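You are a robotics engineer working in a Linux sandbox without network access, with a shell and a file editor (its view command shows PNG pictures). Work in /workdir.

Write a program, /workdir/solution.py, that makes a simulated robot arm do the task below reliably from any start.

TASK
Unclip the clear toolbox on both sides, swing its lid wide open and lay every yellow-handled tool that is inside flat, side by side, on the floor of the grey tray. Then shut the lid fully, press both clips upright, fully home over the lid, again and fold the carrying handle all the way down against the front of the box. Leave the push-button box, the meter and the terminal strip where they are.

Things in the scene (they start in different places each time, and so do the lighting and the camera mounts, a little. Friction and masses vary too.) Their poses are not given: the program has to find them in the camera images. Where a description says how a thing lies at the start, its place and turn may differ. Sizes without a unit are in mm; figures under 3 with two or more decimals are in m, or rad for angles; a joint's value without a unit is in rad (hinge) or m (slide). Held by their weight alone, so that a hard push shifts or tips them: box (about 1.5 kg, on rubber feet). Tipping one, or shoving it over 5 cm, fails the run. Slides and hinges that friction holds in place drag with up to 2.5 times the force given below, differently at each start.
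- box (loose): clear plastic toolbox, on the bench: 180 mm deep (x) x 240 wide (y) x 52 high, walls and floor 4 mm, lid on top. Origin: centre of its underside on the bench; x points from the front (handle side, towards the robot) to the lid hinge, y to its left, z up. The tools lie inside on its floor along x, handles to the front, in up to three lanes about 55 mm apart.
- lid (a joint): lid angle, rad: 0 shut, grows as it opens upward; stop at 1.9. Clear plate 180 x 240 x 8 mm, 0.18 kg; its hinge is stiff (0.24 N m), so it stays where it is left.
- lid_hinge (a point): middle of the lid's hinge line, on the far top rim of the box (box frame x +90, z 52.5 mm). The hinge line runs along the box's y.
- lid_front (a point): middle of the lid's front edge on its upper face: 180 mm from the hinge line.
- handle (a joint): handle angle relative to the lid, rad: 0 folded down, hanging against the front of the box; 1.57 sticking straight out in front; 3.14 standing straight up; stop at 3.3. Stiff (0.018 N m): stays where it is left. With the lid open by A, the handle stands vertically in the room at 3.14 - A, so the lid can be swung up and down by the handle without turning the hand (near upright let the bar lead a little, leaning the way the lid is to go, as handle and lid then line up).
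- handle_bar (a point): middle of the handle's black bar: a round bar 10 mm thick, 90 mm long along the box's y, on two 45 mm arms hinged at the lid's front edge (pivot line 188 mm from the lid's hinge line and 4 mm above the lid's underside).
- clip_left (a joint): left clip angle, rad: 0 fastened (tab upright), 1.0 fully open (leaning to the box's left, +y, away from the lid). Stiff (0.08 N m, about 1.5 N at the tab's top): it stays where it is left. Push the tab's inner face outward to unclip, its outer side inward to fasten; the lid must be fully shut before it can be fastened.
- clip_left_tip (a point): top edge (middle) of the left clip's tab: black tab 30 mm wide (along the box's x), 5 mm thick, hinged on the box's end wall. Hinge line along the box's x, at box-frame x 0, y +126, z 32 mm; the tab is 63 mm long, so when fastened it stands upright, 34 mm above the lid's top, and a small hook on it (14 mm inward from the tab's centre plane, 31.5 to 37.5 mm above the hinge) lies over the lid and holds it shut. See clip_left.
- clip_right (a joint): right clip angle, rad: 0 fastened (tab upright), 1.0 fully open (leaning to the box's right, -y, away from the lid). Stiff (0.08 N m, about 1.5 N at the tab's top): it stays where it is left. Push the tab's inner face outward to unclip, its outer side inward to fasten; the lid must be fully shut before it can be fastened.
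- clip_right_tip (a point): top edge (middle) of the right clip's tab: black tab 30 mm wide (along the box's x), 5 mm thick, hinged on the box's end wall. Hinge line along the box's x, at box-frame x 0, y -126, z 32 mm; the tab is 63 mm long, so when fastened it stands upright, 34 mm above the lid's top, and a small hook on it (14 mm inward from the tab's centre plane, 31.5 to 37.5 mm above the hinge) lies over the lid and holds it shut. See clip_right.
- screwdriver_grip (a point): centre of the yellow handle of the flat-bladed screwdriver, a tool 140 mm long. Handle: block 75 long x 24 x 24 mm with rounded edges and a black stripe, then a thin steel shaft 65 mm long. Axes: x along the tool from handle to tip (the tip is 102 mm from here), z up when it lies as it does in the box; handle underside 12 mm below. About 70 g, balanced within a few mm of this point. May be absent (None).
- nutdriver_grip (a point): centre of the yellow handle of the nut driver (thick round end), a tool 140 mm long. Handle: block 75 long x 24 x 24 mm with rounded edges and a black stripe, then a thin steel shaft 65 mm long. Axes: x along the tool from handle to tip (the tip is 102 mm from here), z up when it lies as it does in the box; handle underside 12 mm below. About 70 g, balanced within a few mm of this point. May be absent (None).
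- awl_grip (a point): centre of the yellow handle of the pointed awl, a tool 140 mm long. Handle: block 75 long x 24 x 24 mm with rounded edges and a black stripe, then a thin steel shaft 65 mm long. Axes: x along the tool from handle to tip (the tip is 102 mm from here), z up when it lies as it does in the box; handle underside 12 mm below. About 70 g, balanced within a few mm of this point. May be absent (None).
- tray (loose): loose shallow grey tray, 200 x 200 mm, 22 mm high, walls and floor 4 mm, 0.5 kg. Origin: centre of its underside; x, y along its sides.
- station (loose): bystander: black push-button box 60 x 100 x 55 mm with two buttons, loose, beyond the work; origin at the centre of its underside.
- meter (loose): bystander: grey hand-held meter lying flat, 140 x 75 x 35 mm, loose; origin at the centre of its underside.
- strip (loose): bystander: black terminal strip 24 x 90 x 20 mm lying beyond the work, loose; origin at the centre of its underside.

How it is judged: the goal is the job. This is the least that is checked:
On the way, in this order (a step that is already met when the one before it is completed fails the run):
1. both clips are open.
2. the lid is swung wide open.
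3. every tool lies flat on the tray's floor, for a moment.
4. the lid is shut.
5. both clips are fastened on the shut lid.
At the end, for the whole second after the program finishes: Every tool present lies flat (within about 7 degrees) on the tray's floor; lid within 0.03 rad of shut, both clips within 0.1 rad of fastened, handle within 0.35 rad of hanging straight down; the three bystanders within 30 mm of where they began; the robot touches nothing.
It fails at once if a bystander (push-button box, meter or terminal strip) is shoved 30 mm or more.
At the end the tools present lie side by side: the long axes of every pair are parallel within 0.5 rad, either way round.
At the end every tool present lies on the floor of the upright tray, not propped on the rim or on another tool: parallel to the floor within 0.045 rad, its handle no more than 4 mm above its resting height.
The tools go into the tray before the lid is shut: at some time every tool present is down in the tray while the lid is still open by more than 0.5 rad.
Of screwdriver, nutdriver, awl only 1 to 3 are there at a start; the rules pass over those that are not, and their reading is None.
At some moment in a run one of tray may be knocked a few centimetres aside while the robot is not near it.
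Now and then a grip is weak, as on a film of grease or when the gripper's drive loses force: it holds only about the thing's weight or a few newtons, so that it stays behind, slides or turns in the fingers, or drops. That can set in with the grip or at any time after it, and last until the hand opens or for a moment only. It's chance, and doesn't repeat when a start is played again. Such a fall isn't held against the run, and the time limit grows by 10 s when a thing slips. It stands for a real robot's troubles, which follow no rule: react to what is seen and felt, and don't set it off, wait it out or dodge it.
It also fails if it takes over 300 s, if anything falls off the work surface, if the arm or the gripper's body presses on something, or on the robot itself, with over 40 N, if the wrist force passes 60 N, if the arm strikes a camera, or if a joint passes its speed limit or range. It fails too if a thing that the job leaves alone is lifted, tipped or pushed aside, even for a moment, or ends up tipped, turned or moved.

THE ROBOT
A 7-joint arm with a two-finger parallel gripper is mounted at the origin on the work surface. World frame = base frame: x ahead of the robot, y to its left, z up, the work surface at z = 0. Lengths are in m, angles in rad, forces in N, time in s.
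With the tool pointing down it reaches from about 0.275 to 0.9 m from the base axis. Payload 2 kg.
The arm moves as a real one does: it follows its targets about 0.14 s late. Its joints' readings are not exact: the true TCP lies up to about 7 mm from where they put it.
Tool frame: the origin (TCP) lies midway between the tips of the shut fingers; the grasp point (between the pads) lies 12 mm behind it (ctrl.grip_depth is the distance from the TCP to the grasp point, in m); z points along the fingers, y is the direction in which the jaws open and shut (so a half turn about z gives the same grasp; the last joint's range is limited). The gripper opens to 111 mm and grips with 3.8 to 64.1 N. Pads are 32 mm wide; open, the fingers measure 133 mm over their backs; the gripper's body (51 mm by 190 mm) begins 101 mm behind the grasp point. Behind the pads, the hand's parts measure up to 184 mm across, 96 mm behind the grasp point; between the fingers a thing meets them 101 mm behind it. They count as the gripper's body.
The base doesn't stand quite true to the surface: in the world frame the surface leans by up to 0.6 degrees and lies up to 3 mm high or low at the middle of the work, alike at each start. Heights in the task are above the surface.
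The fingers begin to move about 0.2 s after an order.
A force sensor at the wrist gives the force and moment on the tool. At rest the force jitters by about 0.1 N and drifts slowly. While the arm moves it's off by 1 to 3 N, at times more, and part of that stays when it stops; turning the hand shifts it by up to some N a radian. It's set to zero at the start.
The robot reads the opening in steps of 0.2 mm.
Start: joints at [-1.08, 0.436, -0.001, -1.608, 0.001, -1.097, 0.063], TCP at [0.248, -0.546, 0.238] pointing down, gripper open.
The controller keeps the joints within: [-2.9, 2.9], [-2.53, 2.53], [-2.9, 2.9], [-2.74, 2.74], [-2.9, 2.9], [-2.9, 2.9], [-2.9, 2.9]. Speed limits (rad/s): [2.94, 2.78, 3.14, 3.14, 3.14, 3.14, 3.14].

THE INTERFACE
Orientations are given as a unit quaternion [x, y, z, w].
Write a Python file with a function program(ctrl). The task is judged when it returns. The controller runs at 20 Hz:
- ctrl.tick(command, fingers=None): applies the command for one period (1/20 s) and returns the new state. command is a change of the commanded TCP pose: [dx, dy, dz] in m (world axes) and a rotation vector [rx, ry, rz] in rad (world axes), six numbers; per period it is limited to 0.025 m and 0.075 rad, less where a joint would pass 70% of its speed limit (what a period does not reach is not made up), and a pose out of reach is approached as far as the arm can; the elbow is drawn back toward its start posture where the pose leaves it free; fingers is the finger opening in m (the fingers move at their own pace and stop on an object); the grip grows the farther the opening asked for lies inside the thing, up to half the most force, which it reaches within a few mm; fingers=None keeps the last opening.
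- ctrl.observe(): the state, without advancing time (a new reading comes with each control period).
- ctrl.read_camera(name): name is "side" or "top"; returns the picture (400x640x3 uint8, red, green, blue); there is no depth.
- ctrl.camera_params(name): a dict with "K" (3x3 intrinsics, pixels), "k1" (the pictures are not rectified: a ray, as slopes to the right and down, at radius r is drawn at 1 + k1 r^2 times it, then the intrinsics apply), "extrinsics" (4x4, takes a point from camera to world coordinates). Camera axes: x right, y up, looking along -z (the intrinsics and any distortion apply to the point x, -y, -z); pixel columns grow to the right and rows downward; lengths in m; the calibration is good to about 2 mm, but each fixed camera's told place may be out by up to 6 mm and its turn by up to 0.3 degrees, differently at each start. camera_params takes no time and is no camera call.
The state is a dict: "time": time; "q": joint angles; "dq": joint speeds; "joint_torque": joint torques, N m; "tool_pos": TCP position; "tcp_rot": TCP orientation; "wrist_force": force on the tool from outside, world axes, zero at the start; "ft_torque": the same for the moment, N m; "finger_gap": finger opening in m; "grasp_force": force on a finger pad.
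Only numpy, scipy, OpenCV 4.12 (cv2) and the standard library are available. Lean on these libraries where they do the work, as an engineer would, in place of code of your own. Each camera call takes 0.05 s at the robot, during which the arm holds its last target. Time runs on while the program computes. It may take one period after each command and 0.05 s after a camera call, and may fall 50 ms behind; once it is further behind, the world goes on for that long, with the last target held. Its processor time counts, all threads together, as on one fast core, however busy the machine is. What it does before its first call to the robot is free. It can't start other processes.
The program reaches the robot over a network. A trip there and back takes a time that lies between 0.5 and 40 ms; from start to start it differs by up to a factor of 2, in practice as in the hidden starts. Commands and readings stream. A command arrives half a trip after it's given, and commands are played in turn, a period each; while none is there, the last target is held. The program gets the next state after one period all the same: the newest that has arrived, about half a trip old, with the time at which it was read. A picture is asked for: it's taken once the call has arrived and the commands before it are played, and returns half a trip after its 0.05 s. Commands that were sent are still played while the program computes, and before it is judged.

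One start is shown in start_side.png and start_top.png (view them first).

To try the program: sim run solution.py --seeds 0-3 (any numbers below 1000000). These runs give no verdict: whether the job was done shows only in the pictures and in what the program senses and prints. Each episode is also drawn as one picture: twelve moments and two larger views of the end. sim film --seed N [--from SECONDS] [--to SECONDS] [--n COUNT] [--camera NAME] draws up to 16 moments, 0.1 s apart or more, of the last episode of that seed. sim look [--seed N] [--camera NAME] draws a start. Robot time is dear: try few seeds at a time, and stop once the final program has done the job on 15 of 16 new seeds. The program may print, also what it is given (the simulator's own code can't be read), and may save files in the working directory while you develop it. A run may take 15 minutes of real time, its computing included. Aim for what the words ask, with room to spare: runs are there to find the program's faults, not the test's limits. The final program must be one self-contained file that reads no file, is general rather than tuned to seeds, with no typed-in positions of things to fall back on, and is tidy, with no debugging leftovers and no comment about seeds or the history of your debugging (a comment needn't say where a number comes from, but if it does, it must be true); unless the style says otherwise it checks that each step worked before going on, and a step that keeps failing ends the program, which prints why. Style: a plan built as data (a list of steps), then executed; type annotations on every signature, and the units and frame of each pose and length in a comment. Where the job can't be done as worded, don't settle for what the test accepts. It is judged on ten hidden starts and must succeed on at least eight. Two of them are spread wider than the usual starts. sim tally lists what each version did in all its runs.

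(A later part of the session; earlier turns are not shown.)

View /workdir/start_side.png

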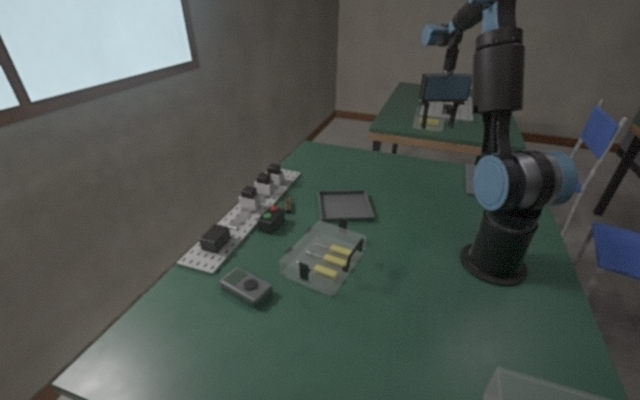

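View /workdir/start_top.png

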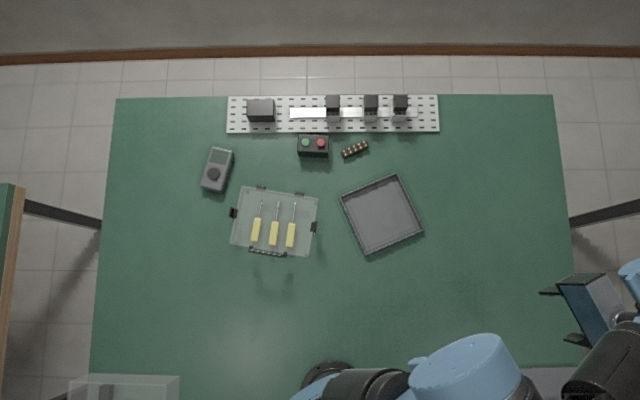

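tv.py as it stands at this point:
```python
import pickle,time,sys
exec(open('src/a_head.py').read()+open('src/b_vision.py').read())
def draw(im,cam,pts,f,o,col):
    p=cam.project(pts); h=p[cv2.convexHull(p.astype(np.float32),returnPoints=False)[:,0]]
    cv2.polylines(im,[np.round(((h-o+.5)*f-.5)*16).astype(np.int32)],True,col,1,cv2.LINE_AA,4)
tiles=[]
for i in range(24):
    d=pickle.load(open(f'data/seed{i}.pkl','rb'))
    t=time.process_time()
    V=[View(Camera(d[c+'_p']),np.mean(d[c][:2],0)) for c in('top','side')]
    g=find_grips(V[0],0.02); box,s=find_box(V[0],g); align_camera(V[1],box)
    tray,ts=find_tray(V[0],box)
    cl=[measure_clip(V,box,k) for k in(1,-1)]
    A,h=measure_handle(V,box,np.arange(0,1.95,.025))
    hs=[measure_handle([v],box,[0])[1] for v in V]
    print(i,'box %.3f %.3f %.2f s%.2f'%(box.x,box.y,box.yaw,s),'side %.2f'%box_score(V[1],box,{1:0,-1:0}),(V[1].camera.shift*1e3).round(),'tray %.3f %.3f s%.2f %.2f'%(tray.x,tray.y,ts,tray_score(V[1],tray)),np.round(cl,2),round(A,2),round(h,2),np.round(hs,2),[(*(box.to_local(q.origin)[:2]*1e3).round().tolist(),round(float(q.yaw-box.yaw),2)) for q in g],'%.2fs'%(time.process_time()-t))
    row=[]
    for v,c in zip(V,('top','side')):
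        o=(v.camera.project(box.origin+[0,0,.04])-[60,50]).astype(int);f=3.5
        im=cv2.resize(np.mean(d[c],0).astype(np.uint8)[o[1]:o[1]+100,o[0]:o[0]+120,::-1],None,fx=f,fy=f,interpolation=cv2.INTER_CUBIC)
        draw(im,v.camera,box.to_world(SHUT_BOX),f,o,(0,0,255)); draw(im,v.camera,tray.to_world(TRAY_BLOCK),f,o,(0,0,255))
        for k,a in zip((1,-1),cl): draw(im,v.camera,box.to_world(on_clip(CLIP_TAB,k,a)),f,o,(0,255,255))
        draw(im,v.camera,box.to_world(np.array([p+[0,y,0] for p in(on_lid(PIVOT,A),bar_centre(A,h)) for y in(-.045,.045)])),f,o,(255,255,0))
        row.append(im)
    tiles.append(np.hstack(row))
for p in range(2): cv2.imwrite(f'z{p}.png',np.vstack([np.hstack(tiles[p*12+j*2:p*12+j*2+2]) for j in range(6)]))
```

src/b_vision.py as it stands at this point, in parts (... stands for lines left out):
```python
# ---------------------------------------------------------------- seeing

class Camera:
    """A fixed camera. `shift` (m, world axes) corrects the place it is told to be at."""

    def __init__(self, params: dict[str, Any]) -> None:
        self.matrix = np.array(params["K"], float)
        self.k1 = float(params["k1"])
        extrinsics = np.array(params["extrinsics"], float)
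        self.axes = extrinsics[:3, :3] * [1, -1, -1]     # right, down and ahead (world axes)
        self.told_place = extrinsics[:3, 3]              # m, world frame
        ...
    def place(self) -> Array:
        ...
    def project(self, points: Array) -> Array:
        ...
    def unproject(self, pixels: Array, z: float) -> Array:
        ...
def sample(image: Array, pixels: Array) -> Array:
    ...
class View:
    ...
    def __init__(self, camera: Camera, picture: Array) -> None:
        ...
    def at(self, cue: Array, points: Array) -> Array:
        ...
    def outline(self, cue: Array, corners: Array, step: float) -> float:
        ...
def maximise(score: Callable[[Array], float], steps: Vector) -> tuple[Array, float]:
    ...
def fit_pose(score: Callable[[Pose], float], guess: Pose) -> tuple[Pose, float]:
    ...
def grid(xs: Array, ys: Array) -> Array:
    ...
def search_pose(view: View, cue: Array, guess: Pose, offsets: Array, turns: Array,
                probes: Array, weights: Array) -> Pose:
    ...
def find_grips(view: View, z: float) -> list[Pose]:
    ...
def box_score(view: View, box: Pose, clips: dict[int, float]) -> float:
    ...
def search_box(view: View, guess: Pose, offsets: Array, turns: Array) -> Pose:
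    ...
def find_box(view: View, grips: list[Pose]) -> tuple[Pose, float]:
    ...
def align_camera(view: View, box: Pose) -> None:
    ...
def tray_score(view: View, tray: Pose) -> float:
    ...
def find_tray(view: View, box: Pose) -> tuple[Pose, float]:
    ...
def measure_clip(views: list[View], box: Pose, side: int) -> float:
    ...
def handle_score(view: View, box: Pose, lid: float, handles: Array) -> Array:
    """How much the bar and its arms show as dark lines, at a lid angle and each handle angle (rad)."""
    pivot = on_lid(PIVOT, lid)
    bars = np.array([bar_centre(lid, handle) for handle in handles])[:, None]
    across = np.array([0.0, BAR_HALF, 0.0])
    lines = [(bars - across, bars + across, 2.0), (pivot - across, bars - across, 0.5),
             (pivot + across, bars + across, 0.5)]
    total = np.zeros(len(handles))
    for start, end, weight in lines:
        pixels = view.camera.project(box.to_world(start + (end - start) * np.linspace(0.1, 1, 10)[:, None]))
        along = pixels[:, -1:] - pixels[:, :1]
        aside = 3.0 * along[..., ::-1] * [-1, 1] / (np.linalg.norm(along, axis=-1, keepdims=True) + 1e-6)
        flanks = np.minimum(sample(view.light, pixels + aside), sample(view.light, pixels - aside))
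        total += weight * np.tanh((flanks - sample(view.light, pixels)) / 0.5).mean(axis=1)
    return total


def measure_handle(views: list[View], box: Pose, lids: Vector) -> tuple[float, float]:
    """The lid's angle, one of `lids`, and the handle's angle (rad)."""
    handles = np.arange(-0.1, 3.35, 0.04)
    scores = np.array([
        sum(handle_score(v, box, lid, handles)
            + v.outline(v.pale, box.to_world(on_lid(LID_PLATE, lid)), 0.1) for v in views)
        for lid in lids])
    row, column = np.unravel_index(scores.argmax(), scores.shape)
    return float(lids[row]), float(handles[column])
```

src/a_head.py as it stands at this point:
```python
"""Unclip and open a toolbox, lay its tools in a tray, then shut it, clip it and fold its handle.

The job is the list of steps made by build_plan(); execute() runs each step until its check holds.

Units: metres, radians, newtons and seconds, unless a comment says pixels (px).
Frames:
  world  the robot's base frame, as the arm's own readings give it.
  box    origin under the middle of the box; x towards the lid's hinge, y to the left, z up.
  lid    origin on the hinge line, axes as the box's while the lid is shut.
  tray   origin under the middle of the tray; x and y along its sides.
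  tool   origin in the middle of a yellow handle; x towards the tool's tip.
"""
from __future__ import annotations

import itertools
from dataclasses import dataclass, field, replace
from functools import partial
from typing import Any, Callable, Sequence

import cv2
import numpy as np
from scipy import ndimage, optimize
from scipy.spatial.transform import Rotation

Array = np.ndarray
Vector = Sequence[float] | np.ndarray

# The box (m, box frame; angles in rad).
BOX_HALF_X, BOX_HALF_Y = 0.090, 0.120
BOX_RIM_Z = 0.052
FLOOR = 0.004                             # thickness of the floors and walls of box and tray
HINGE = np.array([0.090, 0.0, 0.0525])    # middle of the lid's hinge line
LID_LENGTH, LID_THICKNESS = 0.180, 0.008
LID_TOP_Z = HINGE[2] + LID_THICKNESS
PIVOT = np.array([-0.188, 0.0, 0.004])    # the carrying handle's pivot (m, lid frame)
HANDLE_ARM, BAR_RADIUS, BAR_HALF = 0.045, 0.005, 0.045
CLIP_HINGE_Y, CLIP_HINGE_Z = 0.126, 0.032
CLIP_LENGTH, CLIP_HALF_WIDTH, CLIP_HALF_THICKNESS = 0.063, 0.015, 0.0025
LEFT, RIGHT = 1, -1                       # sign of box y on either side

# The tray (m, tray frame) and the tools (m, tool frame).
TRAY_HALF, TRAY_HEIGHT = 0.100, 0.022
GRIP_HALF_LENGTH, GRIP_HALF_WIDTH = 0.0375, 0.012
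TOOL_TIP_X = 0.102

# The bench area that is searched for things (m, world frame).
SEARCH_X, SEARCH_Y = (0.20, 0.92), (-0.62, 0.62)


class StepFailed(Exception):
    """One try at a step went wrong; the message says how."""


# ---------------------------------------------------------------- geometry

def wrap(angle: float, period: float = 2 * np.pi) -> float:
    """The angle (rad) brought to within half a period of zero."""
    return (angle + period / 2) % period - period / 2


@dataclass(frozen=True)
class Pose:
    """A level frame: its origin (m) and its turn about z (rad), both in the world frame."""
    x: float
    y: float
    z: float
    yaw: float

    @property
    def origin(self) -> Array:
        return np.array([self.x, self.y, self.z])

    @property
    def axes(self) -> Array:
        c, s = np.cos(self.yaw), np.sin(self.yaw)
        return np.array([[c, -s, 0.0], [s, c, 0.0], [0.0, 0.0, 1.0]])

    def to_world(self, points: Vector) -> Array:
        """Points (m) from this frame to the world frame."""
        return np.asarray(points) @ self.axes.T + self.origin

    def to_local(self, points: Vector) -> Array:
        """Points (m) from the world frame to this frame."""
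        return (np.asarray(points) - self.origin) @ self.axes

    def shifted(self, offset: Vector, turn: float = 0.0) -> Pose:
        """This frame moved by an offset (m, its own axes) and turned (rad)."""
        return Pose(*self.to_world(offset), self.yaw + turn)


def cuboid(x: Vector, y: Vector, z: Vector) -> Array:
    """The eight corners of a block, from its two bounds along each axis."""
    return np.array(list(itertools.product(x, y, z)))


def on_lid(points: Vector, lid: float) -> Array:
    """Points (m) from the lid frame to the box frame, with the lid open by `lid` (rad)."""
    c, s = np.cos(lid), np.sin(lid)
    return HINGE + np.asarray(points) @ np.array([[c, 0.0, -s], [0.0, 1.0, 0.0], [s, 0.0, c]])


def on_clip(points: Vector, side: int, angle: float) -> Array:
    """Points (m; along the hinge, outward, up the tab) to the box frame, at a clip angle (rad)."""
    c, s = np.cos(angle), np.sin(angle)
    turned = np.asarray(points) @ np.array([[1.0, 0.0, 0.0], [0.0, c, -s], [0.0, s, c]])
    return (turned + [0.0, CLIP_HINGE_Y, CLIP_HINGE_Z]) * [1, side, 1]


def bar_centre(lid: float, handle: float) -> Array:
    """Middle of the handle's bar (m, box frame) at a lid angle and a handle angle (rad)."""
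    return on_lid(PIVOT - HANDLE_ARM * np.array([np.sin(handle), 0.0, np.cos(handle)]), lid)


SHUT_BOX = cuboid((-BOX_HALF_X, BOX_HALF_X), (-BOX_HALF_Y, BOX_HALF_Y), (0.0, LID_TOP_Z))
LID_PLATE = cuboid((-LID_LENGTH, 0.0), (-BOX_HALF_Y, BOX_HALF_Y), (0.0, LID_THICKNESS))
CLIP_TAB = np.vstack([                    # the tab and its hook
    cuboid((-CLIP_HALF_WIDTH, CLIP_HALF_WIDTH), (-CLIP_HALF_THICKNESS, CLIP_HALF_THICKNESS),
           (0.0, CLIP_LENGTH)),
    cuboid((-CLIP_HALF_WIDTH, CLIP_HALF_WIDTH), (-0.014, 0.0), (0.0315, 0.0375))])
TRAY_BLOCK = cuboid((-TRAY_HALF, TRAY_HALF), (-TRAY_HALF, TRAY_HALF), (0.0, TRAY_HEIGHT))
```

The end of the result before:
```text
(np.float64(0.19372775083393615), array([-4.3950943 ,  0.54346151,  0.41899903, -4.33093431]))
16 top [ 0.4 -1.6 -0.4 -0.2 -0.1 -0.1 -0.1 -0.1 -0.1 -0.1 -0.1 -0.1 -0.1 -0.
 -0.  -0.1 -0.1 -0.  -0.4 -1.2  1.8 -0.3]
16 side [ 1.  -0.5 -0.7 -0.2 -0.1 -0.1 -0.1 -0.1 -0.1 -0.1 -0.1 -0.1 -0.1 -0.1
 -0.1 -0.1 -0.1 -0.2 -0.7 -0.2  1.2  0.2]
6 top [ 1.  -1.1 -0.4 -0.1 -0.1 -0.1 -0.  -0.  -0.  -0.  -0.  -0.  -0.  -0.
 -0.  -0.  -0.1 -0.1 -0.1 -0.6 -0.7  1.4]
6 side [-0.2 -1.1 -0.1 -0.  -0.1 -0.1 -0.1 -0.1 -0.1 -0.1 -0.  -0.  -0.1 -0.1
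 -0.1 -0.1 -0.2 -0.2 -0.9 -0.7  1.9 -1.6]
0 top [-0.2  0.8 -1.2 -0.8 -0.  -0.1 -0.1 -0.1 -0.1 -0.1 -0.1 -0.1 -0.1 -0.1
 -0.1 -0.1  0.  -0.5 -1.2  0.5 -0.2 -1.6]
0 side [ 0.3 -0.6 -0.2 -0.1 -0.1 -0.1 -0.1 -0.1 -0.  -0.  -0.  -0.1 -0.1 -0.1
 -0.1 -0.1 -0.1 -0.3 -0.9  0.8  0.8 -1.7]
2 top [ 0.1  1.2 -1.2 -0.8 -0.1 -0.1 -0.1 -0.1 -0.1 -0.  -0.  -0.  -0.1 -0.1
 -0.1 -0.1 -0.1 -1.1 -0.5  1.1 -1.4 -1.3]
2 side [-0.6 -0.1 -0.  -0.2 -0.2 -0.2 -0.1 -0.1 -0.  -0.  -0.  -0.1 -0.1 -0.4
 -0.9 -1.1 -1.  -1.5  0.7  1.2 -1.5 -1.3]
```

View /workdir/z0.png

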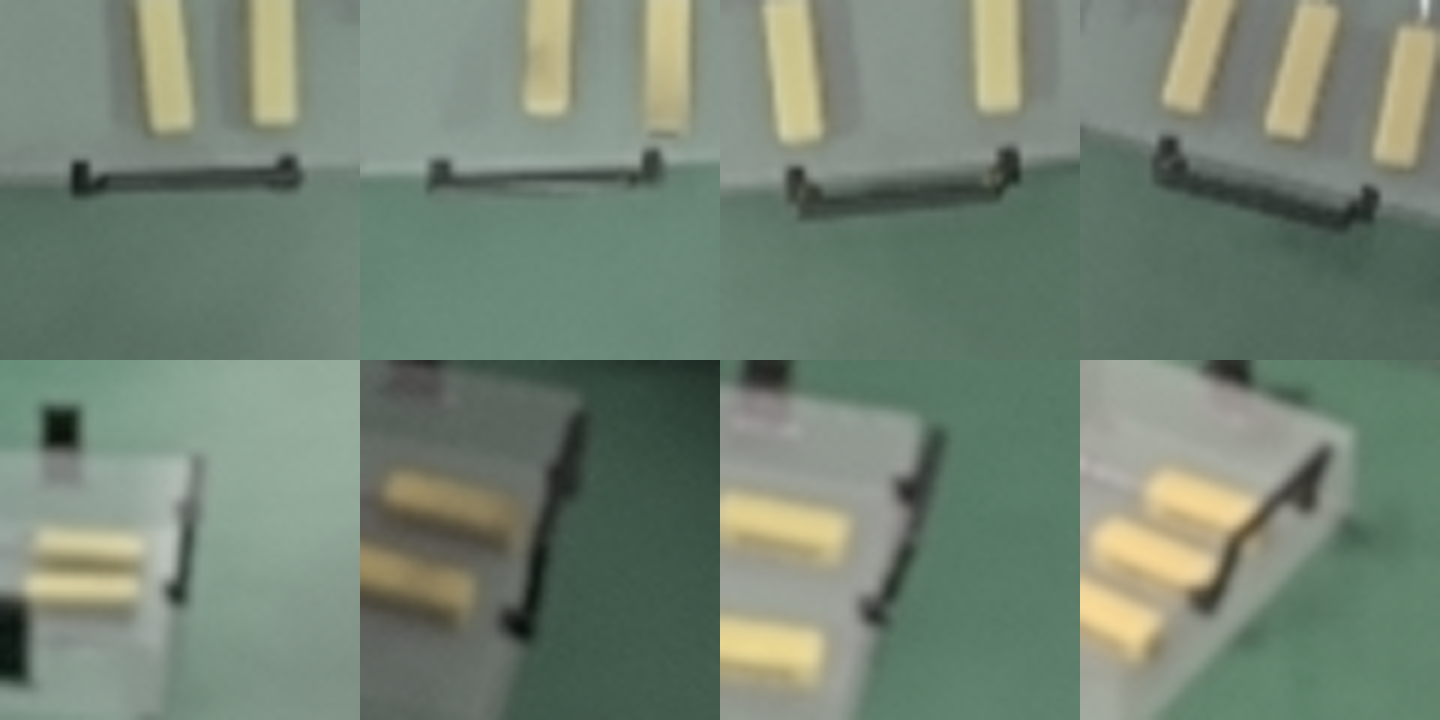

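```bash
cd /workdir; python3 - <<'E'
s=open('src/b_vision.py').read()
a=s.index("    lines = [(bars - across"); b=s.index("def measure_handle")
s=s[:a]+'''    fractions = np.linspace(0.1, 1.0, 10)[:, None]
    total = np.zeros(len(handles))
    for start, end in ((bars - across, bars + across), (pivot - across, bars - across),
                       (pivot + across, bars + across)):
        pixels = view.camera.project(box.to_world(start + (end - start) * fractions))
        along = pixels[:, -1:] - pixels[:, :1]
        length = np.linalg.norm(along, axis=-1, keepdims=True) + 1e-6
        aside = 3.0 * along[..., ::-1] * [-1, 1] / length
        flanks = np.minimum(sample(view.light, pixels + aside), sample(view.light, pixels - aside))
        line = np.tanh((flanks - sample(view.light, pixels)) / 0.4)
        black = np.tanh(sample(view.dark, pixels) / 0.4)
        total += np.minimum(length[:, 0, 0] / 15, 1.5) * (0.5 * line + black - 0.4).mean(axis=1)
    return total


'''+s[b:]
s+='''def grip_height(top: View, side: View, grip: Pose) -> float:
    """Height (m, world frame) of a handle's middle, along the top camera's ray through `grip`.

    The height of `grip` itself, that of a handle lying flat, stands unless the side view denies it.
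    """
    heights = grip.z + np.arange(0.0, 0.066, 0.003)
    pixel = top.camera.project(grip.origin)
    inside = grid(np.linspace(-0.03, 0.03, 7), np.array([-0.006, 0.006])).reshape(-1, 3) @ grip.axes.T
    scores = np.array([side.at(side.yellow, top.camera.unproject(pixel, z) + inside).mean()
                       for z in heights])
    if scores.max() < 0.1 or scores[0] > 0.6 * scores.max():
        return grip.z
    return float(heights[scores.argmax()])


def shaft_contrast(view: View, tool: Pose) -> float:
    """How clearly a thin steel shaft shows ahead of a handle at a pose (world frame)."""
    best = 0.0
    for turn in np.linspace(-0.08, 0.08, 5):
        strip = grid(np.linspace(0.046, 0.090, 12), np.array([-0.007, 0.0, 0.007]))
        right, middle, left = view.at(view.light, tool.shifted((0, 0, 0), turn).to_world(strip)).T
        ridge = np.maximum(middle - np.maximum(left, right), np.minimum(left, right) - middle)
        best = max(best, float(np.mean(np.maximum(ridge, 0.0))))
    return best


def find_tools(top: View, side: View, box: Pose) -> list[Pose]:
    """Every tool in sight (tool frames, in the world frame); by default they point as box x does."""
    tools = []
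    for grip in find_grips(top, box.z + FLOOR + GRIP_HALF_WIDTH):
        seen_z = grip_height(top, side, grip) + TOP_FACE_BIAS
        x, y, _ = top.camera.unproject(top.camera.project(grip.origin), seen_z)[0]
        tool = Pose(x, y, seen_z - TOP_FACE_BIAS, box.yaw + wrap(grip.yaw - box.yaw, np.pi))
        reverse = tool.shifted((0, 0, 0), np.pi)
        points_back = shaft_contrast(top, reverse) > 1.5 * shaft_contrast(top, tool) + 0.02
        tools.append(reverse if points_back else tool)
    return tools


'''
s=s.replace('''# ---------------------------------------------------------------- seeing
''','''# ---------------------------------------------------------------- seeing

TOP_FACE_BIAS = 0.004    # m: seen from above, a handle's yellow centres this far over its middle

''')
open('src/b_vision.py','w').write(s)
E
python3 tv.py | awk '{print $1,$(0)}' | sed -E 's/^([0-9]+) .*tray/\1/' | cut -c1-90
cat > src/c_arm.py <<'E'
# ---------------------------------------------------------------- moving

PERIOD = 0.05                             # s
TRAVEL_SPEED, ACCELERATION, TURN_SPEED = 0.42, 1.6, 1.35   # peaks: m/s, m/s^2, rad/s
FINGER_HALF_WIDTH, FINGER_THICKNESS = 0.016, 0.0105        # m, along hand x and hand y
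COLLISION_FORCE = 18.0                    # N
UP = np.array([0.0, 0.0, 1.0])


class Arm:
    """The arm, its hand pointing down. Positions are the TCP's (m, world frame).

    Yaw (rad) is the heading of the hand's x axis in the world; the jaws move across that heading.
    """

    def __init__(self, ctrl: Any) -> None:
        self.ctrl = ctrl
        self.state = ctrl.observe()
        self.target = self.position
        self.attitude = Rotation.from_quat(self.state["tcp_rot"])

    @property
    def position(self) -> Array:
        return np.array(self.state["tool_pos"], float)

    @property
    def force(self) -> Array:
        return np.array(self.state["wrist_force"], float)

    @property
    def gap(self) -> float:
        return float(self.state["finger_gap"])

    @property
    def yaw(self) -> float:
        heading = self.attitude.apply([1.0, 0.0, 0.0])
        return float(np.arctan2(heading[1], heading[0]))

    def tick(self, target: Array, turn: Vector = (0.0, 0.0, 0.0), fingers: float | None = None) -> None:
        """Command a position and a turn (rotation vector, world axes) for one period."""
        self.state = self.ctrl.tick(np.concatenate([target - self.target, turn]), fingers=fingers)
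        self.target = np.array(target, float)
        self.attitude = Rotation.from_rotvec(turn) * self.attitude

    def pause(self, seconds: float) -> Array:
        """Hold still; returns the wrist force (N, world axes) at the end."""
        forces = []
        for _ in range(round(seconds / PERIOD)):
            self.tick(self.target)
            forces.append(self.force)
        return np.mean(forces[-3:], axis=0)

    def set_fingers(self, opening: float) -> None:
        """Move the fingers towards an opening (m) and wait until they stop."""
        self.tick(self.target, fingers=opening)
        self.pause(0.3)
        for _ in range(30):
            before = self.gap
            self.pause(2 * PERIOD)
            if abs(self.gap - before) < 0.0005:
                return

    def stop(self, back: Array) -> None:
        """Drop the lead of the target over the hand, and back off by an offset (m, world axes)."""
        self.tick(self.position + back)
        self.pause(0.15)

    def follow(self, path: Vector, speed: float, yaw: float | None = None, fingers: float | None = None,
               max_force: float = COLLISION_FORCE, go_on: Callable[[], bool] = lambda: True) -> bool:
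        """Run smoothly through positions at up to `speed` (m/s), turning to `yaw` on the way.

        Returns False if `go_on` stopped the move; fails if the force changes by `max_force` (N).
        """
        points = np.vstack([self.target, path])
        distances = np.concatenate([[0.0], np.cumsum(np.linalg.norm(np.diff(points, axis=0), axis=1))])
        turn = np.zeros(3)
        if yaw is not None:
            turn = (Rotation.from_euler("z", wrap(yaw - self.yaw)) * Rotation.from_euler("z", self.yaw)
                    * Rotation.from_euler("x", np.pi) * self.attitude.inv()).as_rotvec()
        steady = max(distances[-1] / speed, np.linalg.norm(turn) / TURN_SPEED, PERIOD)
        ramp = max(min(distances[-1] / steady / ACCELERATION, np.sqrt(distances[-1] / ACCELERATION)), 0.2)
        steady = max(steady, np.sqrt(distances[-1] / ACCELERATION))
        shares = np.convolve(np.ones(int(np.ceil(steady / PERIOD))), np.ones(int(np.ceil(ramp / PERIOD))))
        shares /= shares.sum()
        start_force = self.force
        for share, done in zip(shares, np.cumsum(shares)):
            target = [np.interp(done * distances[-1], distances, axis) for axis in points.T]
            self.tick(np.array(target), turn * share, fingers)
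            push = self.force - start_force
            if np.linalg.norm(push) > max_force:
                self.stop(0.002 * push / np.linalg.norm(push))
                raise StepFailed(f"the hand met an unexpected {np.linalg.norm(push):.0f} N")
            if not go_on():
                self.stop(np.zeros(3))
                return False
        return True

    def settle(self) -> None:
        """Wait for the hand to arrive, and make up for motion that the controller has cut short."""
        goal, yaw = self.target, self.yaw
        for _ in range(3):
            for _ in range(10):
                self.pause(PERIOD)
                if np.linalg.norm(self.position - goal) < 0.002:
                    break
            attitude = Rotation.from_quat(self.state["tcp_rot"])
            if np.linalg.norm(self.position - goal) < 0.003:
                if (attitude * self.attitude.inv()).magnitude() < 0.02:
                    return
                self.pause(0.3)
            self.target, self.attitude = self.position, Rotation.from_quat(self.state["tcp_rot"])
            self.follow([goal], 0.1, yaw)
        raise StepFailed(f"the arm cannot reach {np.round(goal, 3)}")

    def feel(self, goal: Array, speed: float, force: float) -> Array | None:
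        """Creep straight towards a position until the hand meets a force (N) against it.

        Returns the position of that contact, or None if the way was free.
        """
        rest_force = self.pause(0.25)
        start = self.target
        length = np.linalg.norm(goal - start)
        direction = (goal - start) / length
        steps = np.arange(speed * PERIOD, length, speed * PERIOD)
        for distance in np.concatenate([steps, [length] * 5]):
            self.tick(start + direction * distance)
            push = self.force - rest_force
            if -push @ direction > force:
                contact = self.position
                self.stop(-0.001 * direction)
                return contact
            if np.linalg.norm(push) < 0.3 * force:
                rest_force += 0.1 * push                 # the sensor drifts as the arm moves
        return None


E
cat > src/d_job.py <<'E'
# ---------------------------------------------------------------- the cell: arm, cameras, what is known

# Heights of the TCP above the bench (m).
CRUISE_Z = 0.135          # clears the shut box with its clips and handle upright
CARRY_Z = 0.100           # a held tool clears the open box and its open clips
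OVER_LID_Z = 0.315        # clears the open lid and its handle
PARK = (0.24, 0.40)       # m, world x and |y|: here the arm hides nothing from the cameras
LID_ANGLES = np.arange(0.0, 1.93, 0.025)
SHUT = np.zeros(1)


@dataclass
class Cell:
    """The robot and its latest knowledge of the scene. Poses: world frame; angles: rad."""
    arm: Arm
    cameras: dict[str, Camera]
    box: Pose = field(init=False)
    tray: Pose = field(init=False)        # its x axis runs along the lanes for the tools
    tool_count: int = field(init=False)
    tools: list[Pose] = field(default_factory=list)
    clips: dict[int, float] = field(default_factory=dict)
    lid: float = 0.0
    handle: float = 0.0
    box_touched: bool = False
    lid_pressed_home: bool = False

    def view(self, name: str) -> View:
        """A fresh view from a camera, averaged over two pictures."""
        return View(self.cameras[name], np.mean([self.arm.ctrl.read_camera(name) for _ in range(2)], axis=0))

    def rise(self, height: float) -> None:
        """Go straight up to at least a height (m) above the bench."""
        climb = self.box.z + height - self.arm.target[2]
        if climb > 0.001:
            self.arm.follow([self.arm.target + climb * UP], TRAVEL_SPEED)

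    def travel(self, goal: Array, yaw: float, fingers: float | None = None,
               height: float = CRUISE_Z) -> None:
        """Rise, cross at a height (m) above the bench and come down on a position (m, world frame).

        The hand ends at `yaw` (rad). A low crossing goes round the front of an open lid.
        """
        self.rise(height)
        start, end = self.box.to_local([self.arm.target, goal])
        path = [(end[0], end[1], max(height, end[2]))]
        if self.lid > 0.5 and height < OVER_LID_Z:
            corners = [(-0.03, y, height) for x, y, _ in (start, end) if x > -0.02 and abs(y) > 0.15]
            path = corners + path
        self.arm.follow(self.box.to_world(path), TRAVEL_SPEED, yaw, fingers)
        if end[2] < height:
            self.arm.follow([goal], TRAVEL_SPEED)
        self.arm.settle()

    def park(self) -> None:
        """Take the arm out of the cameras' way, to the nearer side."""
        height = max(CRUISE_Z, self.arm.target[2] - self.box.z)
        goal = np.array([PARK[0], np.copysign(PARK[1], self.arm.target[1]), self.box.z + height])
        self.travel(goal, 0.0, height=height)

    def track_tray(self, top: View) -> None:
        """Follow the tray, and the tools in it, if it has been knocked aside."""
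        seen, score = find_tray(top, self.box)
        if score > 0.25 and score > tray_score(top, self.tray) + 0.04:
            seen = replace(seen, yaw=self.tray.yaw + wrap(seen.yaw - self.tray.yaw, np.pi / 2))
            self.tools = [seen.shifted(self.tray.to_local(tool.origin), tool.yaw - self.tray.yaw)
                          if over_tray(self.tray, tool) else tool for tool in self.tools]
            self.tray = seen

    def look(self, lids: Array = LID_ANGLES) -> None:
        """Park and measure everything anew; the lid's angle (rad) is sought among `lids`."""
        self.park()
        views = top, side = self.view("top"), self.view("side")
        self.lid, self.handle = measure_handle(views, self.box, lids)
        self.clips = {k: measure_clip(views, self.box, k) for k in (LEFT, RIGHT)}
        if self.lid < 0.04:
            seen, score = fit_pose(lambda box: box_score(top, box, self.clips), self.box)
            if score > box_score(top, self.box, self.clips) + 0.1:
                self.box = seen
        self.track_tray(top)
        self.tools = find_tools(top, side, self.box)


def hand_yaw(heading: float, place: Array) -> float:
    """Of a heading (rad) and its reverse, the one kinder to the wrist at a place (m, world frame)."""
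    bearing = 0.5 * np.arctan2(place[1], place[0])
    return float(bearing + wrap(heading - bearing, np.pi))


# ---------------------------------------------------------------- finding the box

def survey(cell: Cell) -> None:
    """Find the box, its tools and the tray in the top picture."""
    top = cell.view("top")
    grips = find_grips(top, FLOOR + GRIP_HALF_WIDTH + TOP_FACE_BIAS)
    if not 1 <= len(grips) <= 3:
        raise StepFailed(f"{len(grips)} yellow handles are in sight")
    box, box_fit = find_box(top, grips)
    tray, tray_fit = find_tray(top, box)
    if box_fit < 0.35 or tray_fit < 0.2:
        raise StepFailed(f"the box fits the picture by {box_fit:.2f}, the tray by {tray_fit:.2f}")
    side = cell.view("side")
    align_camera(side, box)
    cell.box, cell.tool_count = box, len(grips)
    cell.tray = replace(tray, yaw=box.yaw + wrap(tray.yaw - box.yaw, np.pi / 2))
    cell.clips = {k: measure_clip((top, side), box, k) for k in (LEFT, RIGHT)}
    cell.lid, cell.handle = measure_handle((top, side), box, SHUT)


def touch_box(cell: Cell) -> None:
    """Feel for the lid, an end wall and the front wall, and correct the box and cameras by them."""
    arm = cell.arm
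    side = LEFT if cell.box.y < 0 else RIGHT
    wall_z = BOX_RIM_Z - 0.004
    probes = (   # where the TCP meets the box (m, box frame), outward normal, margin for error (m)
        ((0.0, 0.0, LID_TOP_Z), (0, 0, 1), 0.016),
        ((-0.057, side * (BOX_HALF_Y + FINGER_THICKNESS), wall_z), (0, side, 0), 0.025),
        ((-BOX_HALF_X - FINGER_HALF_WIDTH, side * 0.092, wall_z), (-1, 0, 0), 0.025))
    for point, normal, margin in probes:
        expected, outward = cell.box.to_world(point), cell.box.axes @ normal
        start = expected + margin * outward
        above = np.array([start[0], start[1], max(start[2], cell.box.z + LID_TOP_Z + 0.005)])
        cell.travel(above, cell.box.yaw, fingers=0.0)
        if above[2] > start[2] and arm.feel(start, 0.025, 5.0) is not None:
            raise StepFailed("the fingers came down on something beside the box")
        contact = arm.feel(expected - margin * outward, 0.012, 2.5)
        if contact is None:
            raise StepFailed("the fingers did not meet the box")
        arm.follow([contact + 0.005 * outward], 0.1)
        error = outward * ((contact - expected) @ outward)
        cell.box = Pose(*(cell.box.origin + error), cell.box.yaw)
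        cell.tray = Pose(*(cell.tray.origin + error), cell.tray.yaw)
        for camera in cell.cameras.values():
            camera.shift += error
    cell.box_touched = True


# ---------------------------------------------------------------- clips

CLIP_OPEN, CLIP_STOP = 0.95, 1.0          # rad


def open_clip(cell: Cell, side: int) -> None:
    """Push a tab's inner face outward with the shut fingers, keeping above its hook."""
    angles = np.linspace(-0.12, CLIP_OPEN, 16)
    radii = np.interp(angles, (0.0, 0.6, CLIP_STOP), (0.046, 0.054, 0.057))
    path = cell.box.to_world([
        on_clip((0.0, -CLIP_HALF_THICKNESS, radius), side, angle) - (0.0, side * FINGER_THICKNESS, 0.0)
        for angle, radius in zip(angles, radii)])
    cell.travel(path[0], cell.box.yaw, fingers=0.0)
    cell.arm.follow(path, 0.05, max_force=11.0)
    cell.arm.settle()


def fasten_clip(cell: Cell, side: int) -> None:
    """Push a tab's top inward along its arc with the shut fingers, then press it home."""
    outward = cell.box.axes @ (0, side, 0)
    path = cell.box.to_world([
        on_clip((0.0, CLIP_HALF_THICKNESS, CLIP_LENGTH), side, angle) + (0.0, side * FINGER_THICKNESS, -0.007)
        for angle in np.linspace(CLIP_STOP, 0.0, 21)])
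    cell.travel(path[0] + 0.006 * outward, cell.box.yaw, fingers=0.0)
    cell.arm.follow(path[:-2], 0.05, max_force=11.0)
    cell.arm.feel(path[-1] - 0.004 * outward, 0.010, 4.0)
    cell.arm.follow([cell.arm.target + 0.008 * outward], 0.1)


def move_clips(cell: Cell, move: Callable[[Cell, int], None], wanted: Callable[[float], bool]) -> None:
    """Move each clip whose angle (rad) is not yet as wanted, the nearer one first, then look."""
    nearer = LEFT if cell.box.to_local(cell.arm.target)[1] > 0 else RIGHT
    for side in (nearer, -nearer):
        if not wanted(cell.clips[side]):
            move(cell, side)
    cell.look(SHUT)


def clip_is_open(angle: float) -> bool:
    return angle > 0.78


def clip_is_fastened(angle: float) -> bool:
    return angle < 0.14


# ---------------------------------------------------------------- lid and carrying handle

LID_LIFTED, LID_WIDE = 1.1, 1.8           # rad: as far as the handle takes it, and wide open
LID_PUSH_RADIUS, LID_PUSH_Y = 0.155, 0.088   # m from the hinge line, and from the lid's middle
BAR_DEPTH = 0.015                         # m from the fingertips up to the gripped bar


def lift_lid(cell: Cell) -> None:
    """Stand the handle upright, grip its bar and raise the lid by it without turning the hand."""
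    arm, box = cell.arm, cell.box

    def hold(lid: float, handle: float) -> Array:
        return box.to_world(bar_centre(lid, handle)) - BAR_DEPTH * UP

    start = hold(cell.lid, cell.handle)
    cell.travel(start + 0.03 * UP, hand_yaw(box.yaw + np.pi / 2, start), fingers=0.04,
                height=start[2] - box.z + 0.05)
    arm.follow([start], 0.06, max_force=8.0)
    arm.set_fingers(2 * BAR_RADIUS + 0.004)
    arm.follow([hold(cell.lid, h) for h in np.linspace(cell.handle, np.pi - cell.lid, 6)], 0.05)
    arm.settle()
    arm.set_fingers(0.0)
    try:
        arm.follow([hold(lid, np.pi - lid) for lid in np.linspace(cell.lid, LID_LIFTED, 24)], 0.09,
                   go_on=lambda: arm.gap > BAR_RADIUS)
        arm.pause(0.2)
    finally:
        arm.set_fingers(0.035)
        arm.follow([arm.target + 0.04 * UP], TRAVEL_SPEED)
    cell.look()


def lid_push_path(cell: Cell, angles: Array, from_behind: bool, half_finger: float) -> Array:
    """TCP positions (m, world frame) that keep upright shut fingers against a face of the lid.

    The fingers reach `half_finger` (m) from the TCP along box x, and stay clear of the handle.
    """
    y = -np.copysign(LID_PUSH_Y, cell.box.origin @ cell.box.axes[:, 1])
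    face = LID_THICKNESS if from_behind else 0.0
    path = []
    for angle in angles:
        at_tip, at_edge = on_lid([(-LID_PUSH_RADIUS, y, face), (-LID_LENGTH, y, face)], angle)
        x = (max(at_tip[0], at_edge[0]) + half_finger if from_behind
             else min(at_tip[0], at_edge[0]) - half_finger)
        path.append((x, y, at_tip[2]))
    return cell.box.to_world(path)


def push_lid_open(cell: Cell) -> None:
    """Push the raised lid on from underneath until it is wide open."""
    path = lid_push_path(cell, np.linspace(cell.lid - 0.12, LID_WIDE, 20), False, FINGER_HALF_WIDTH)
    forward = -cell.box.axes[:, 0]
    cell.travel(path[0] + 0.02 * forward, cell.box.yaw, fingers=0.0, height=path[0][2] - cell.box.z)
    cell.arm.follow(path, 0.08, max_force=12.0)
    cell.arm.pause(0.2)
    cell.arm.follow([cell.arm.target + 0.05 * forward], TRAVEL_SPEED)
    cell.look()


def shut_lid(cell: Cell) -> None:
    """Push the lid over from behind and down, then press it onto the rim and feel how high it lies."""
    arm = cell.arm
    path = lid_push_path(cell, np.linspace(cell.lid + 0.12, 0.06, 40), True, FINGER_HALF_WIDTH)
    height = OVER_LID_Z if cell.lid > 0.5 else CRUISE_Z + LID_LENGTH * cell.lid
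    try:
        cell.travel(path[0], cell.box.yaw, fingers=0.0, height=height)
        arm.follow(path, 0.09, max_force=12.0)
        contact = arm.feel(path[-1] - 0.016 * UP, 0.010, 8.0)
    finally:
        cell.rise(cell.box.to_local(arm.target)[2] + 0.07)
    cell.lid_pressed_home = contact is not None and cell.box.to_local(contact)[2] < LID_TOP_Z + 0.0025
    cell.look()


def fold_handle(cell: Cell) -> None:
    """Push the bar round its arc with the shut fingers: forward, then down, then back to the wall."""
    arm, box = cell.arm, cell.box
    beside = BAR_RADIUS + FINGER_HALF_WIDTH
    strokes = (   # the stroke's last handle angle (rad); TCP from the bar (m, box axes); way off the bar
        (2.2, (beside, 0.0, -0.006), (1, 0, 0)),
        (0.85, (0.0, 0.0, BAR_RADIUS), (0, 0, 1)),
        (0.06, (-beside, 0.0, -0.005), (-1, 0, 0)))
    angle = max(cell.handle, 0.3)
    for end, offset, off_bar in strokes:
        if angle <= end + 0.1:
            continue
        path = box.to_world([bar_centre(0.0, h) + offset for h in np.linspace(angle, end, 16)])
        clear = 0.009 * box.axes @ off_bar
        cell.travel(path[0] + clear, box.yaw, fingers=0.0,
                    height=CRUISE_Z if angle >= cell.handle else box.to_local(arm.target)[2])
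        arm.follow(path, 0.05, max_force=11.0)
        if end < 0.1:
            arm.feel(path[-1] + 0.005 * box.axes[:, 0], 0.010, 3.0)
        else:
            arm.pause(0.2)
        arm.follow([arm.target + clear], 0.1)
        angle = end
    cell.look(SHUT)


# ---------------------------------------------------------------- tools

LANE_PITCH = 0.054                        # m between tools laid in the tray
TRAY_INNER = TRAY_HALF - FLOOR
TOOL_MIDDLE_X = (TOOL_TIP_X - GRIP_HALF_LENGTH) / 2     # m, tool frame
GRASP_BELOW = 0.008                       # m from a handle's middle down to the fingertips


def tool_points(tool: Pose) -> Array:
    """Points (m, world frame) that cover a tool as seen from above."""
    grip = grid(np.linspace(-GRIP_HALF_LENGTH, GRIP_HALF_LENGTH, 16),
                np.linspace(-GRIP_HALF_WIDTH, GRIP_HALF_WIDTH, 3))
    shaft = grid(np.linspace(GRIP_HALF_LENGTH, TOOL_TIP_X, 14), np.array([-0.004, 0.004]))
    return tool.to_world(np.vstack([grip.reshape(-1, 3), shaft.reshape(-1, 3)]))


def wall_points(frame: Pose, half_x: float, half_y: float) -> Array:
    """Points (m, world frame) along both faces of the four walls of a container."""
    along = np.linspace(-1.0, 1.0, 61)
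    ring = np.vstack([grid(along, np.array([-1.0, 1.0])).reshape(-1, 3),
                      grid(np.array([-1.0, 1.0]), along).reshape(-1, 3)])
    return frame.to_world(np.vstack([ring * (half_x - inset, half_y - inset, 0) for inset in (0, FLOOR)]))


def over_tray(tray: Pose, tool: Pose) -> bool:
    """Whether a tool's handle is within the tray's rim or close to it."""
    return bool(np.abs(tray.to_local(tool.origin)[:2]).max() < TRAY_HALF + 0.02)


def is_laid(cell: Cell, tool: Pose) -> bool:
    """Whether a tool lies flat on the tray's floor along the lanes, clear of the rim and the others."""
    points = tool_points(tool)
    local = cell.tray.to_local(points)
    gaps = [distance.cdist(points[:, :2], tool_points(other)[:, :2]).min()
            for other in cell.tools if other is not tool]
    return bool(np.abs(local[:, :2]).max() < TRAY_INNER - 0.001
                and local[0, 2] < FLOOR + GRIP_HALF_WIDTH + 0.008
                and abs(wrap(tool.yaw - cell.tray.yaw, np.pi)) < 0.17
                and min(gaps, default=1.0) > 0.004)


def tools_are_laid(cell: Cell) -> bool:
    return len(cell.tools) == cell.tool_count and all(is_laid(cell, tool) for tool in cell.tools)


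def choose_lane(cell: Cell, others: list[Pose]) -> tuple[float, float]:
    """A lane (m, tray y), the farthest free one from the box, and the room (m) on each side of it."""
    lanes = (np.arange(cell.tool_count) - (cell.tool_count - 1) / 2) * LANE_PITCH
    lanes = lanes * np.sign(cell.tray.to_local(cell.box.origin)[1])
    taken = [cell.tray.to_local(tool_points(tool))[:, 1] for tool in others if over_tray(cell.tray, tool)]
    taken = np.concatenate(taken + [[-TRAY_INNER, TRAY_INNER]])

    def room(lane: float) -> float:
        return float(np.abs(taken - lane).min())

    free = [lane for lane in lanes if room(lane) > 0.033]
    lane = free[0] if free else max(np.arange(-0.07, 0.071, 0.002), key=room)
    return float(lane), room(lane)


@dataclass(frozen=True)
class Grasp:
    """Where to take a handle (m, tool frame), the opening (m) and the clearance (m) of the fingers."""
    x: float
    y: float
    opening: float
    clearance: float


def plan_grasp(cell: Cell, tool: Pose) -> Grasp:
    """The grasp that leaves each finger the most room between the handle and whatever is beside it."""
    obstacles = [tool_points(other) for other in cell.tools
                 if other is not tool and other.z > tool.z - 2 * GRIP_HALF_WIDTH + 0.004]
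    tips = tool.z - GRASP_BELOW - cell.box.z
    if tips < BOX_RIM_Z + 0.003:
        obstacles.append(wall_points(cell.box, BOX_HALF_X, BOX_HALF_Y))
    if tips < TRAY_HEIGHT + 0.003:
        obstacles.append(wall_points(cell.tray, TRAY_HALF, TRAY_HALF))
    obstacles += [cell.box.to_world(on_clip(grid(np.linspace(-0.016, 0.016, 5), np.zeros(1)).reshape(-1, 3)
                                            + (0, 0, radius), side, angle))
                  for side, angle in cell.clips.items() for radius in np.linspace(0, CLIP_LENGTH, 8)]
    points = tool.to_local(np.vstack(obstacles))
    grasps = []
    for x in (0.0, 0.012, -0.012, 0.024, -0.024):
        ys = points[np.abs(points[:, 0] - x) < FINGER_HALF_WIDTH + 0.004, 1]
        rooms = np.array([np.min(ys[ys > 0], initial=1.0), np.min(-ys[ys <= 0], initial=1.0)])
        left, right = np.minimum((rooms - GRIP_HALF_WIDTH - FINGER_THICKNESS) / 2, 0.013)
        clearance = min(left, right)
        left, right = max(left, 0.002), max(right, 0.002)
        grasps.append(Grasp(x, (left - right) / 2, 2 * GRIP_HALF_WIDTH + left + right, clearance))
    return max(grasps, key=lambda grasp: min(grasp.clearance, 0.006) - 0.1 * abs(grasp.x))


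def next_tool(cell: Cell) -> Pose:
    """The tool to move next: one that is in the way in the tray, else the easiest to take."""
    loose = [tool for tool in cell.tools if not is_laid(cell, tool)]
    if not loose:
        raise StepFailed(f"{len(cell.tools)} of {cell.tool_count} tools are in sight")
    in_tray = [tool for tool in cell.tools if over_tray(cell.tray, tool)]
    in_the_way = [tool for tool in loose if tool in in_tray]
    if not in_the_way and choose_lane(cell, cell.tools)[1] < 0.029:
        return min(in_tray, key=lambda tool: abs(cell.tray.to_local(tool.origin)[1]))
    return max(in_the_way or loose, key=lambda tool: (
        min(plan_grasp(cell, tool).clearance, 0.003), round(tool.z, 2),
        -np.linalg.norm(tool.origin - cell.tray.origin)))


def holds_tool(arm: Arm) -> bool:
    return arm.gap > GRIP_HALF_WIDTH


def pick_tool(cell: Cell, tool: Pose, grasp: Grasp) -> None:
    """Take a tool by its handle and lift it clear."""
    arm = cell.arm
    goal = tool.to_world((grasp.x, grasp.y, -GRASP_BELOW))
    height = CARRY_Z if cell.lid > 0.5 else CRUISE_Z
    above = np.array([goal[0], goal[1], max(goal[2] + 0.03, cell.box.z + BOX_RIM_Z + 0.02)])
    cell.travel(above, hand_yaw(tool.yaw, goal), grasp.opening, height=max(height, CRUISE_Z))
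    contact = arm.feel(goal, 0.028, 5.0)
    if contact is not None and contact[2] > tool.z + 0.004:
        raise StepFailed("the fingers came down on something beside the tool")
    arm.set_fingers(0.0)
    if not holds_tool(arm):
        raise StepFailed("the fingers closed on nothing")
    arm.follow([arm.target + (cell.box.z + height - arm.target[2]) * UP], 0.15)
    if not holds_tool(arm):
        raise StepFailed("the tool slipped from the fingers as it was lifted")


def place_tool(cell: Cell, tool: Pose, grasp: Grasp) -> None:
    """Lay the held tool, which was taken at a pose (world frame), in a free lane of the tray."""
    arm = cell.arm
    heading = arm.yaw + np.pi * round(wrap(tool.yaw - arm.yaw) / np.pi)
    cell.tools.remove(tool)
    cell.track_tray(cell.view("top"))
    for last_try in (False, True):
        lane, room = choose_lane(cell, cell.tools)
        yaw = hand_yaw(cell.tray.yaw, cell.tray.origin)
        pointing = np.sign(np.cos(heading + yaw - arm.yaw - cell.tray.yaw))
        heading += yaw - arm.yaw
        goal = cell.tray.to_world((pointing * (grasp.x - TOOL_MIDDLE_X), lane,
                                   FLOOR + GRIP_HALF_WIDTH - GRASP_BELOW))
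        cell.travel(goal + 0.04 * UP, yaw, height=CARRY_Z if cell.lid > 0.5 else CRUISE_Z)
        if not holds_tool(arm):
            raise StepFailed("the tool slipped from the fingers as it was carried")
        contact = arm.feel(goal - 0.012 * UP, 0.018, 4.0)
        if last_try or contact is None or contact[2] < goal[2] + 0.010:
            break
        cell.park()                                      # stopped short: the tray may have moved
        cell.track_tray(cell.view("top"))
    arm.set_fingers(2 * float(np.clip(room - FINGER_THICKNESS - 0.008, 0.015, 0.021)))
    arm.follow([arm.target + 0.04 * UP], 0.15)


def lay_tool(cell: Cell) -> None:
    """Move one tool to the tray, then look at what came of it."""
    tool = next_tool(cell)
    grasp = plan_grasp(cell, tool)
    pick_tool(cell, tool, grasp)
    place_tool(cell, tool, grasp)
    cell.look()


# ---------------------------------------------------------------- the plan

@dataclass(frozen=True)
class Step:
    """An action that is tried until the check of its result holds, at most `tries` times."""
    name: str
    action: Callable[[Cell], None]
    done: Callable[[Cell], bool]
    tries: int = 3


def build_plan() -> list[Step]:
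    return [
        Step("find the box and the tray", survey, lambda cell: bool(cell.clips)),
        Step("touch the box", touch_box, lambda cell: cell.box_touched),
        Step("open both clips", partial(move_clips, move=open_clip, wanted=clip_is_open),
             lambda cell: all(map(clip_is_open, cell.clips.values()))),
        Step("lift the lid by its handle", lift_lid, lambda cell: cell.lid > 0.85, tries=5),
        Step("push the lid wide open", push_lid_open, lambda cell: cell.lid > LID_WIDE - 0.15),
        Step("lay the tools in the tray", lay_tool, tools_are_laid, tries=10),
        Step("shut the lid", shut_lid, lambda cell: cell.lid_pressed_home and cell.lid < 0.1),
        Step("fasten both clips", partial(move_clips, move=fasten_clip, wanted=clip_is_fastened),
             lambda cell: all(map(clip_is_fastened, cell.clips.values()))),
        Step("fold the handle down", fold_handle, lambda cell: cell.handle < 0.2),
        Step("see that the tools still lie in order", lay_tool, tools_are_laid, tries=4),
    ]


def run_step(step: Step, cell: Cell) -> str | None:
    """Try a step until it is done; returns None, or else why it could not be done."""
    trouble = None
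    for _ in range(step.tries):
        if step.done(cell):
            return None
        trouble = "its check does not hold"
        try:
            step.action(cell)
        except StepFailed as failure:
            trouble = str(failure)
            print(f"{step.name}: {trouble}")
            if cell.box_touched:
                cell.look()
    return None if step.done(cell) else trouble


def execute(plan: list[Step], cell: Cell) -> None:
    """Run the steps in order; the first that keeps failing ends the job."""
    for step in plan:
        try:
            trouble = run_step(step, cell)
        except StepFailed as failure:
            trouble = f"while backing off, {failure}"
        if trouble is not None:
            print(f"Stopped: could not {step.name}: {trouble}.")
            return
    print("Done: the tools lie in the tray, and the box is shut, clipped and its handle folded.")


def program(ctrl: Any) -> None:
    cameras = {name: Camera(ctrl.camera_params(name)) for name in ("top", "side")}
    execute(build_plan(), Cell(Arm(ctrl), cameras))
E
sed -i 's/^from scipy.spatial.transform/from scipy.spatial import distance\n&/' src/a_head.py
cat > src/z_debug.py <<'E'


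# ---- development-only instrumentation
import pickle, os
_prog=program
def program(ctrl):
    np.set_printoptions(precision=3,suppress=True,linewidth=200)
    key='%.6f'%np.array(ctrl.camera_params('top')['extrinsics'])[0,3]
    print('key',key)
    log=[];looks=[];last={};tag=['']
    _tick=Arm.tick
    def tick(self,*a,**k):
        _tick(self,*a,**k); log.append((tag[0],self.target.copy(),self.state))
    Arm.tick=tick
    class C:
        def __getattr__(s,n): return getattr(ctrl,n)
        def read_camera(s,n):
            im=ctrl.read_camera(n); last[n]=(last.get(n,[])+[im])[-2:]; return im
    def P(p): return '(%.0f %.0f %.0f %.2f)'%(p[0]*1e3,p[1]*1e3,p[2]*1e3,p[3])
    def rel(f,t): return P([*f.to_local(t.origin),wrap(t.yaw-f.yaw)])
    def rep(c):
        b=c.box;t=c.tray
        print('  %.1f box'%c.arm.state['time'],P([b.x,b.y,b.z,b.yaw]),'tray',P([t.x,t.y,t.z,t.yaw]),'lid %.2f h %.2f'%(c.lid,c.handle),'clips %.2f %.2f'%(c.clips[1],c.clips[-1]),
          ' '.join(('T'+rel(t,q)+('' if is_laid(c,q) else '!') if over_tray(t,q) else 'B'+rel(b,q)) for q in c.tools))
        looks.append(dict(t=c.arm.state['time'],im={k:np.mean(v,0).astype(np.float16) for k,v in last.items()},shift={k:v.shift.copy() for k,v in c.cameras.items()},box=(b.x,b.y,b.z,b.yaw),tray=(t.x,t.y,t.z,t.yaw),lid=c.lid,handle=c.handle,clips=dict(c.clips),tools=[(q.x,q.y,q.z,q.yaw) for q in c.tools]))
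    _look=Cell.look
    def look(self,*a,**k):
        tag[0]='look';_look(self,*a,**k); rep(self)
    Cell.look=look
    cells=[]
    _feel=Arm.feel
    def feel(self,goal,*a):
        r=_feel(self,goal,*a)
        if tag[0] not in('touch_box','pick_tool') or (r is not None and tag[0]=='pick_tool'): feels.append('%s %s'%(tag[0],'free' if r is None else (cells[0].box.to_local(r)*1e3).round(1)))
        return r
    feels=[];Arm.feel=feel
    G=globals()
    def wrapf(n):
        f=G[n]
        def g(c,*a,**k):
            if not cells: cells.append(c)
            tag[0]=n; r=f(c,*a,**k)
            if n in('survey','touch_box'): rep(c)
            if n=='touch_box': print('  shift',c.cameras['top'].shift*1e3)
            return r
        G[n]=g
    for n in 'survey touch_box open_clip fasten_clip lift_lid push_lid_open shut_lid fold_handle pick_tool place_tool'.split(): wrapf(n)
    try: _prog(C())
    finally:
        print('  feels:','; '.join(feels))
        pickle.dump(dict(log=log,looks=looks,p={c:ctrl.camera_params(c) for c in('top','side')}),open('/workdir/runs/%s.pkl'%key,'wb'))
E
mkdir -p runs; cat > build.sh <<'E'
cat src/a_head.py src/b_vision.py src/c_arm.py src/d_job.py > solution.py; cat solution.py src/z_debug.py > dev.py
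E
sh build.sh; python3 -c "import solution"
```

```text
0 0.647 -0.260 s0.72 0.77 [-0.    0.05] 0.0 2.9 [0.1 2.9] [(-26.0, -51.0, -0.03), (-32.0, 
1 0.548 0.200 s0.79 0.76 [ 0.05 -0.  ] 0.0 3.1 [3.1  3.14] [(-39.0, -52.0, -0.03), (-34.0,
2 0.480 -0.258 s0.75 0.76 [-0.    0.05] 0.0 2.82 [0.1  2.82] [(-31.0, 55.0, 0.01), (-31.0,
3 0.574 0.209 s0.66 0.75 [0.1  0.05] 0.0 2.9 [2.9  2.86] [(-32.0, 4.0, -0.08)] 0.58s
4 0.527 -0.209 s0.71 0.70 [0.05 0.02] 0.0 3.06 [3.02 3.18] [(-34.0, -53.0, 0.05), (-28.0, 
5 0.641 0.179 s0.74 0.75 [ 0.05 -0.  ] 0.0 2.98 [3.02 2.94] [(-33.0, 56.0, -0.01)] 0.58s
6 0.439 -0.122 s0.61 0.67 [0.02 0.02] 0.08 -0.1 [3.14 2.98] [(-25.0, 3.0, -0.06), (-36.0, 
7 0.564 0.188 s0.58 0.56 [0.05 0.02] 0.0 2.74 [2.74 2.74] [(-34.0, 2.0, -0.06), (-34.0, -5
8 0.460 -0.095 s0.68 0.50 [0.02 0.05] 0.0 2.9 [2.9  2.94] [(-34.0, -57.0, -0.03), (-38.0, 
9 0.473 0.268 s0.67 0.54 [0.07 0.02] 0.0 2.74 [2.74 2.78] [(-35.0, -55.0, -0.05)] 0.57s
10 0.443 -0.250 s0.69 0.75 [-0.    0.02] 0.0 2.78 [2.82 2.78] [(-26.0, -52.0, -0.03)] 0.58
11 0.475 -0.272 s0.70 0.61 [-0.    0.02] 0.0 2.78 [2.78 2.82] [(-31.0, -58.0, 0.06), (-37.
12 0.567 0.242 s0.63 0.36 [ 0.07 -0.03] 0.0 2.7 [2.66 2.74] [(-28.0, -58.0, -0.03), (-38.0
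13 0.631 0.246 s0.65 0.76 [0.1  0.02] 0.0 2.98 [2.98 3.02] [(-34.0, 2.0, -0.0), (-24.0, -5
14 0.598 0.215 s0.63 0.32 [ 0.07 -0.  ] 0.0 2.94 [2.94 2.94] [(-33.0, -54.0, 0.01)] 0.59s
15 0.629 -0.167 s0.41 0.18 [0.02 0.05] 0.03 2.7 [2.74 2.74] [(-26.0, -4.0, 0.02), (-38.0, 
16 0.432 0.270 s0.78 0.37 [ 0.1  -0.03] 0.05 -0.1 [-0.1   3.02] [(-30.0, -55.0, -0.07), (-
17 0.567 -0.172 s0.66 0.65 [ 0.02 -0.  ] 0.0 2.86 [2.94 2.82] [(-25.0, 3.0, 0.02), (-32.0,
18 0.485 0.288 s0.79 0.64 [ 0.05 -0.03] 0.0 2.94 [2.98 2.9 ] [(-28.0, 2.0, 0.02), (-30.0, 
19 0.551 0.207 s0.63 0.52 [ 0.07 -0.03] 0.0 2.82 [2.86 2.82] [(-32.0, 1.0, -0.02)] 0.56s
20 0.468 0.171 s0.68 0.68 [ 0.1 -0. ] 0.0 3.06 [3.1  3.06] [(-33.0, -56.0, -0.02), (-39.0,
21 0.434 -0.172 s0.69 0.71 [0.02 0.07] 0.0 2.78 [2.7  2.82] [(-30.0, -58.0, 0.0), (-37.0, 
22 0.529 0.276 s0.63 0.58 [0.07 0.05] 0.0 2.7 [2.7 2.7] [(-40.0, 55.0, -0.02), (-36.0, -1.
23 0.610 -0.244 s0.56 0.54 [-0.    0.05] 0.03 2.74 [2.74 2.82] [(-34.0, -1.0, -0.04), (-33
```

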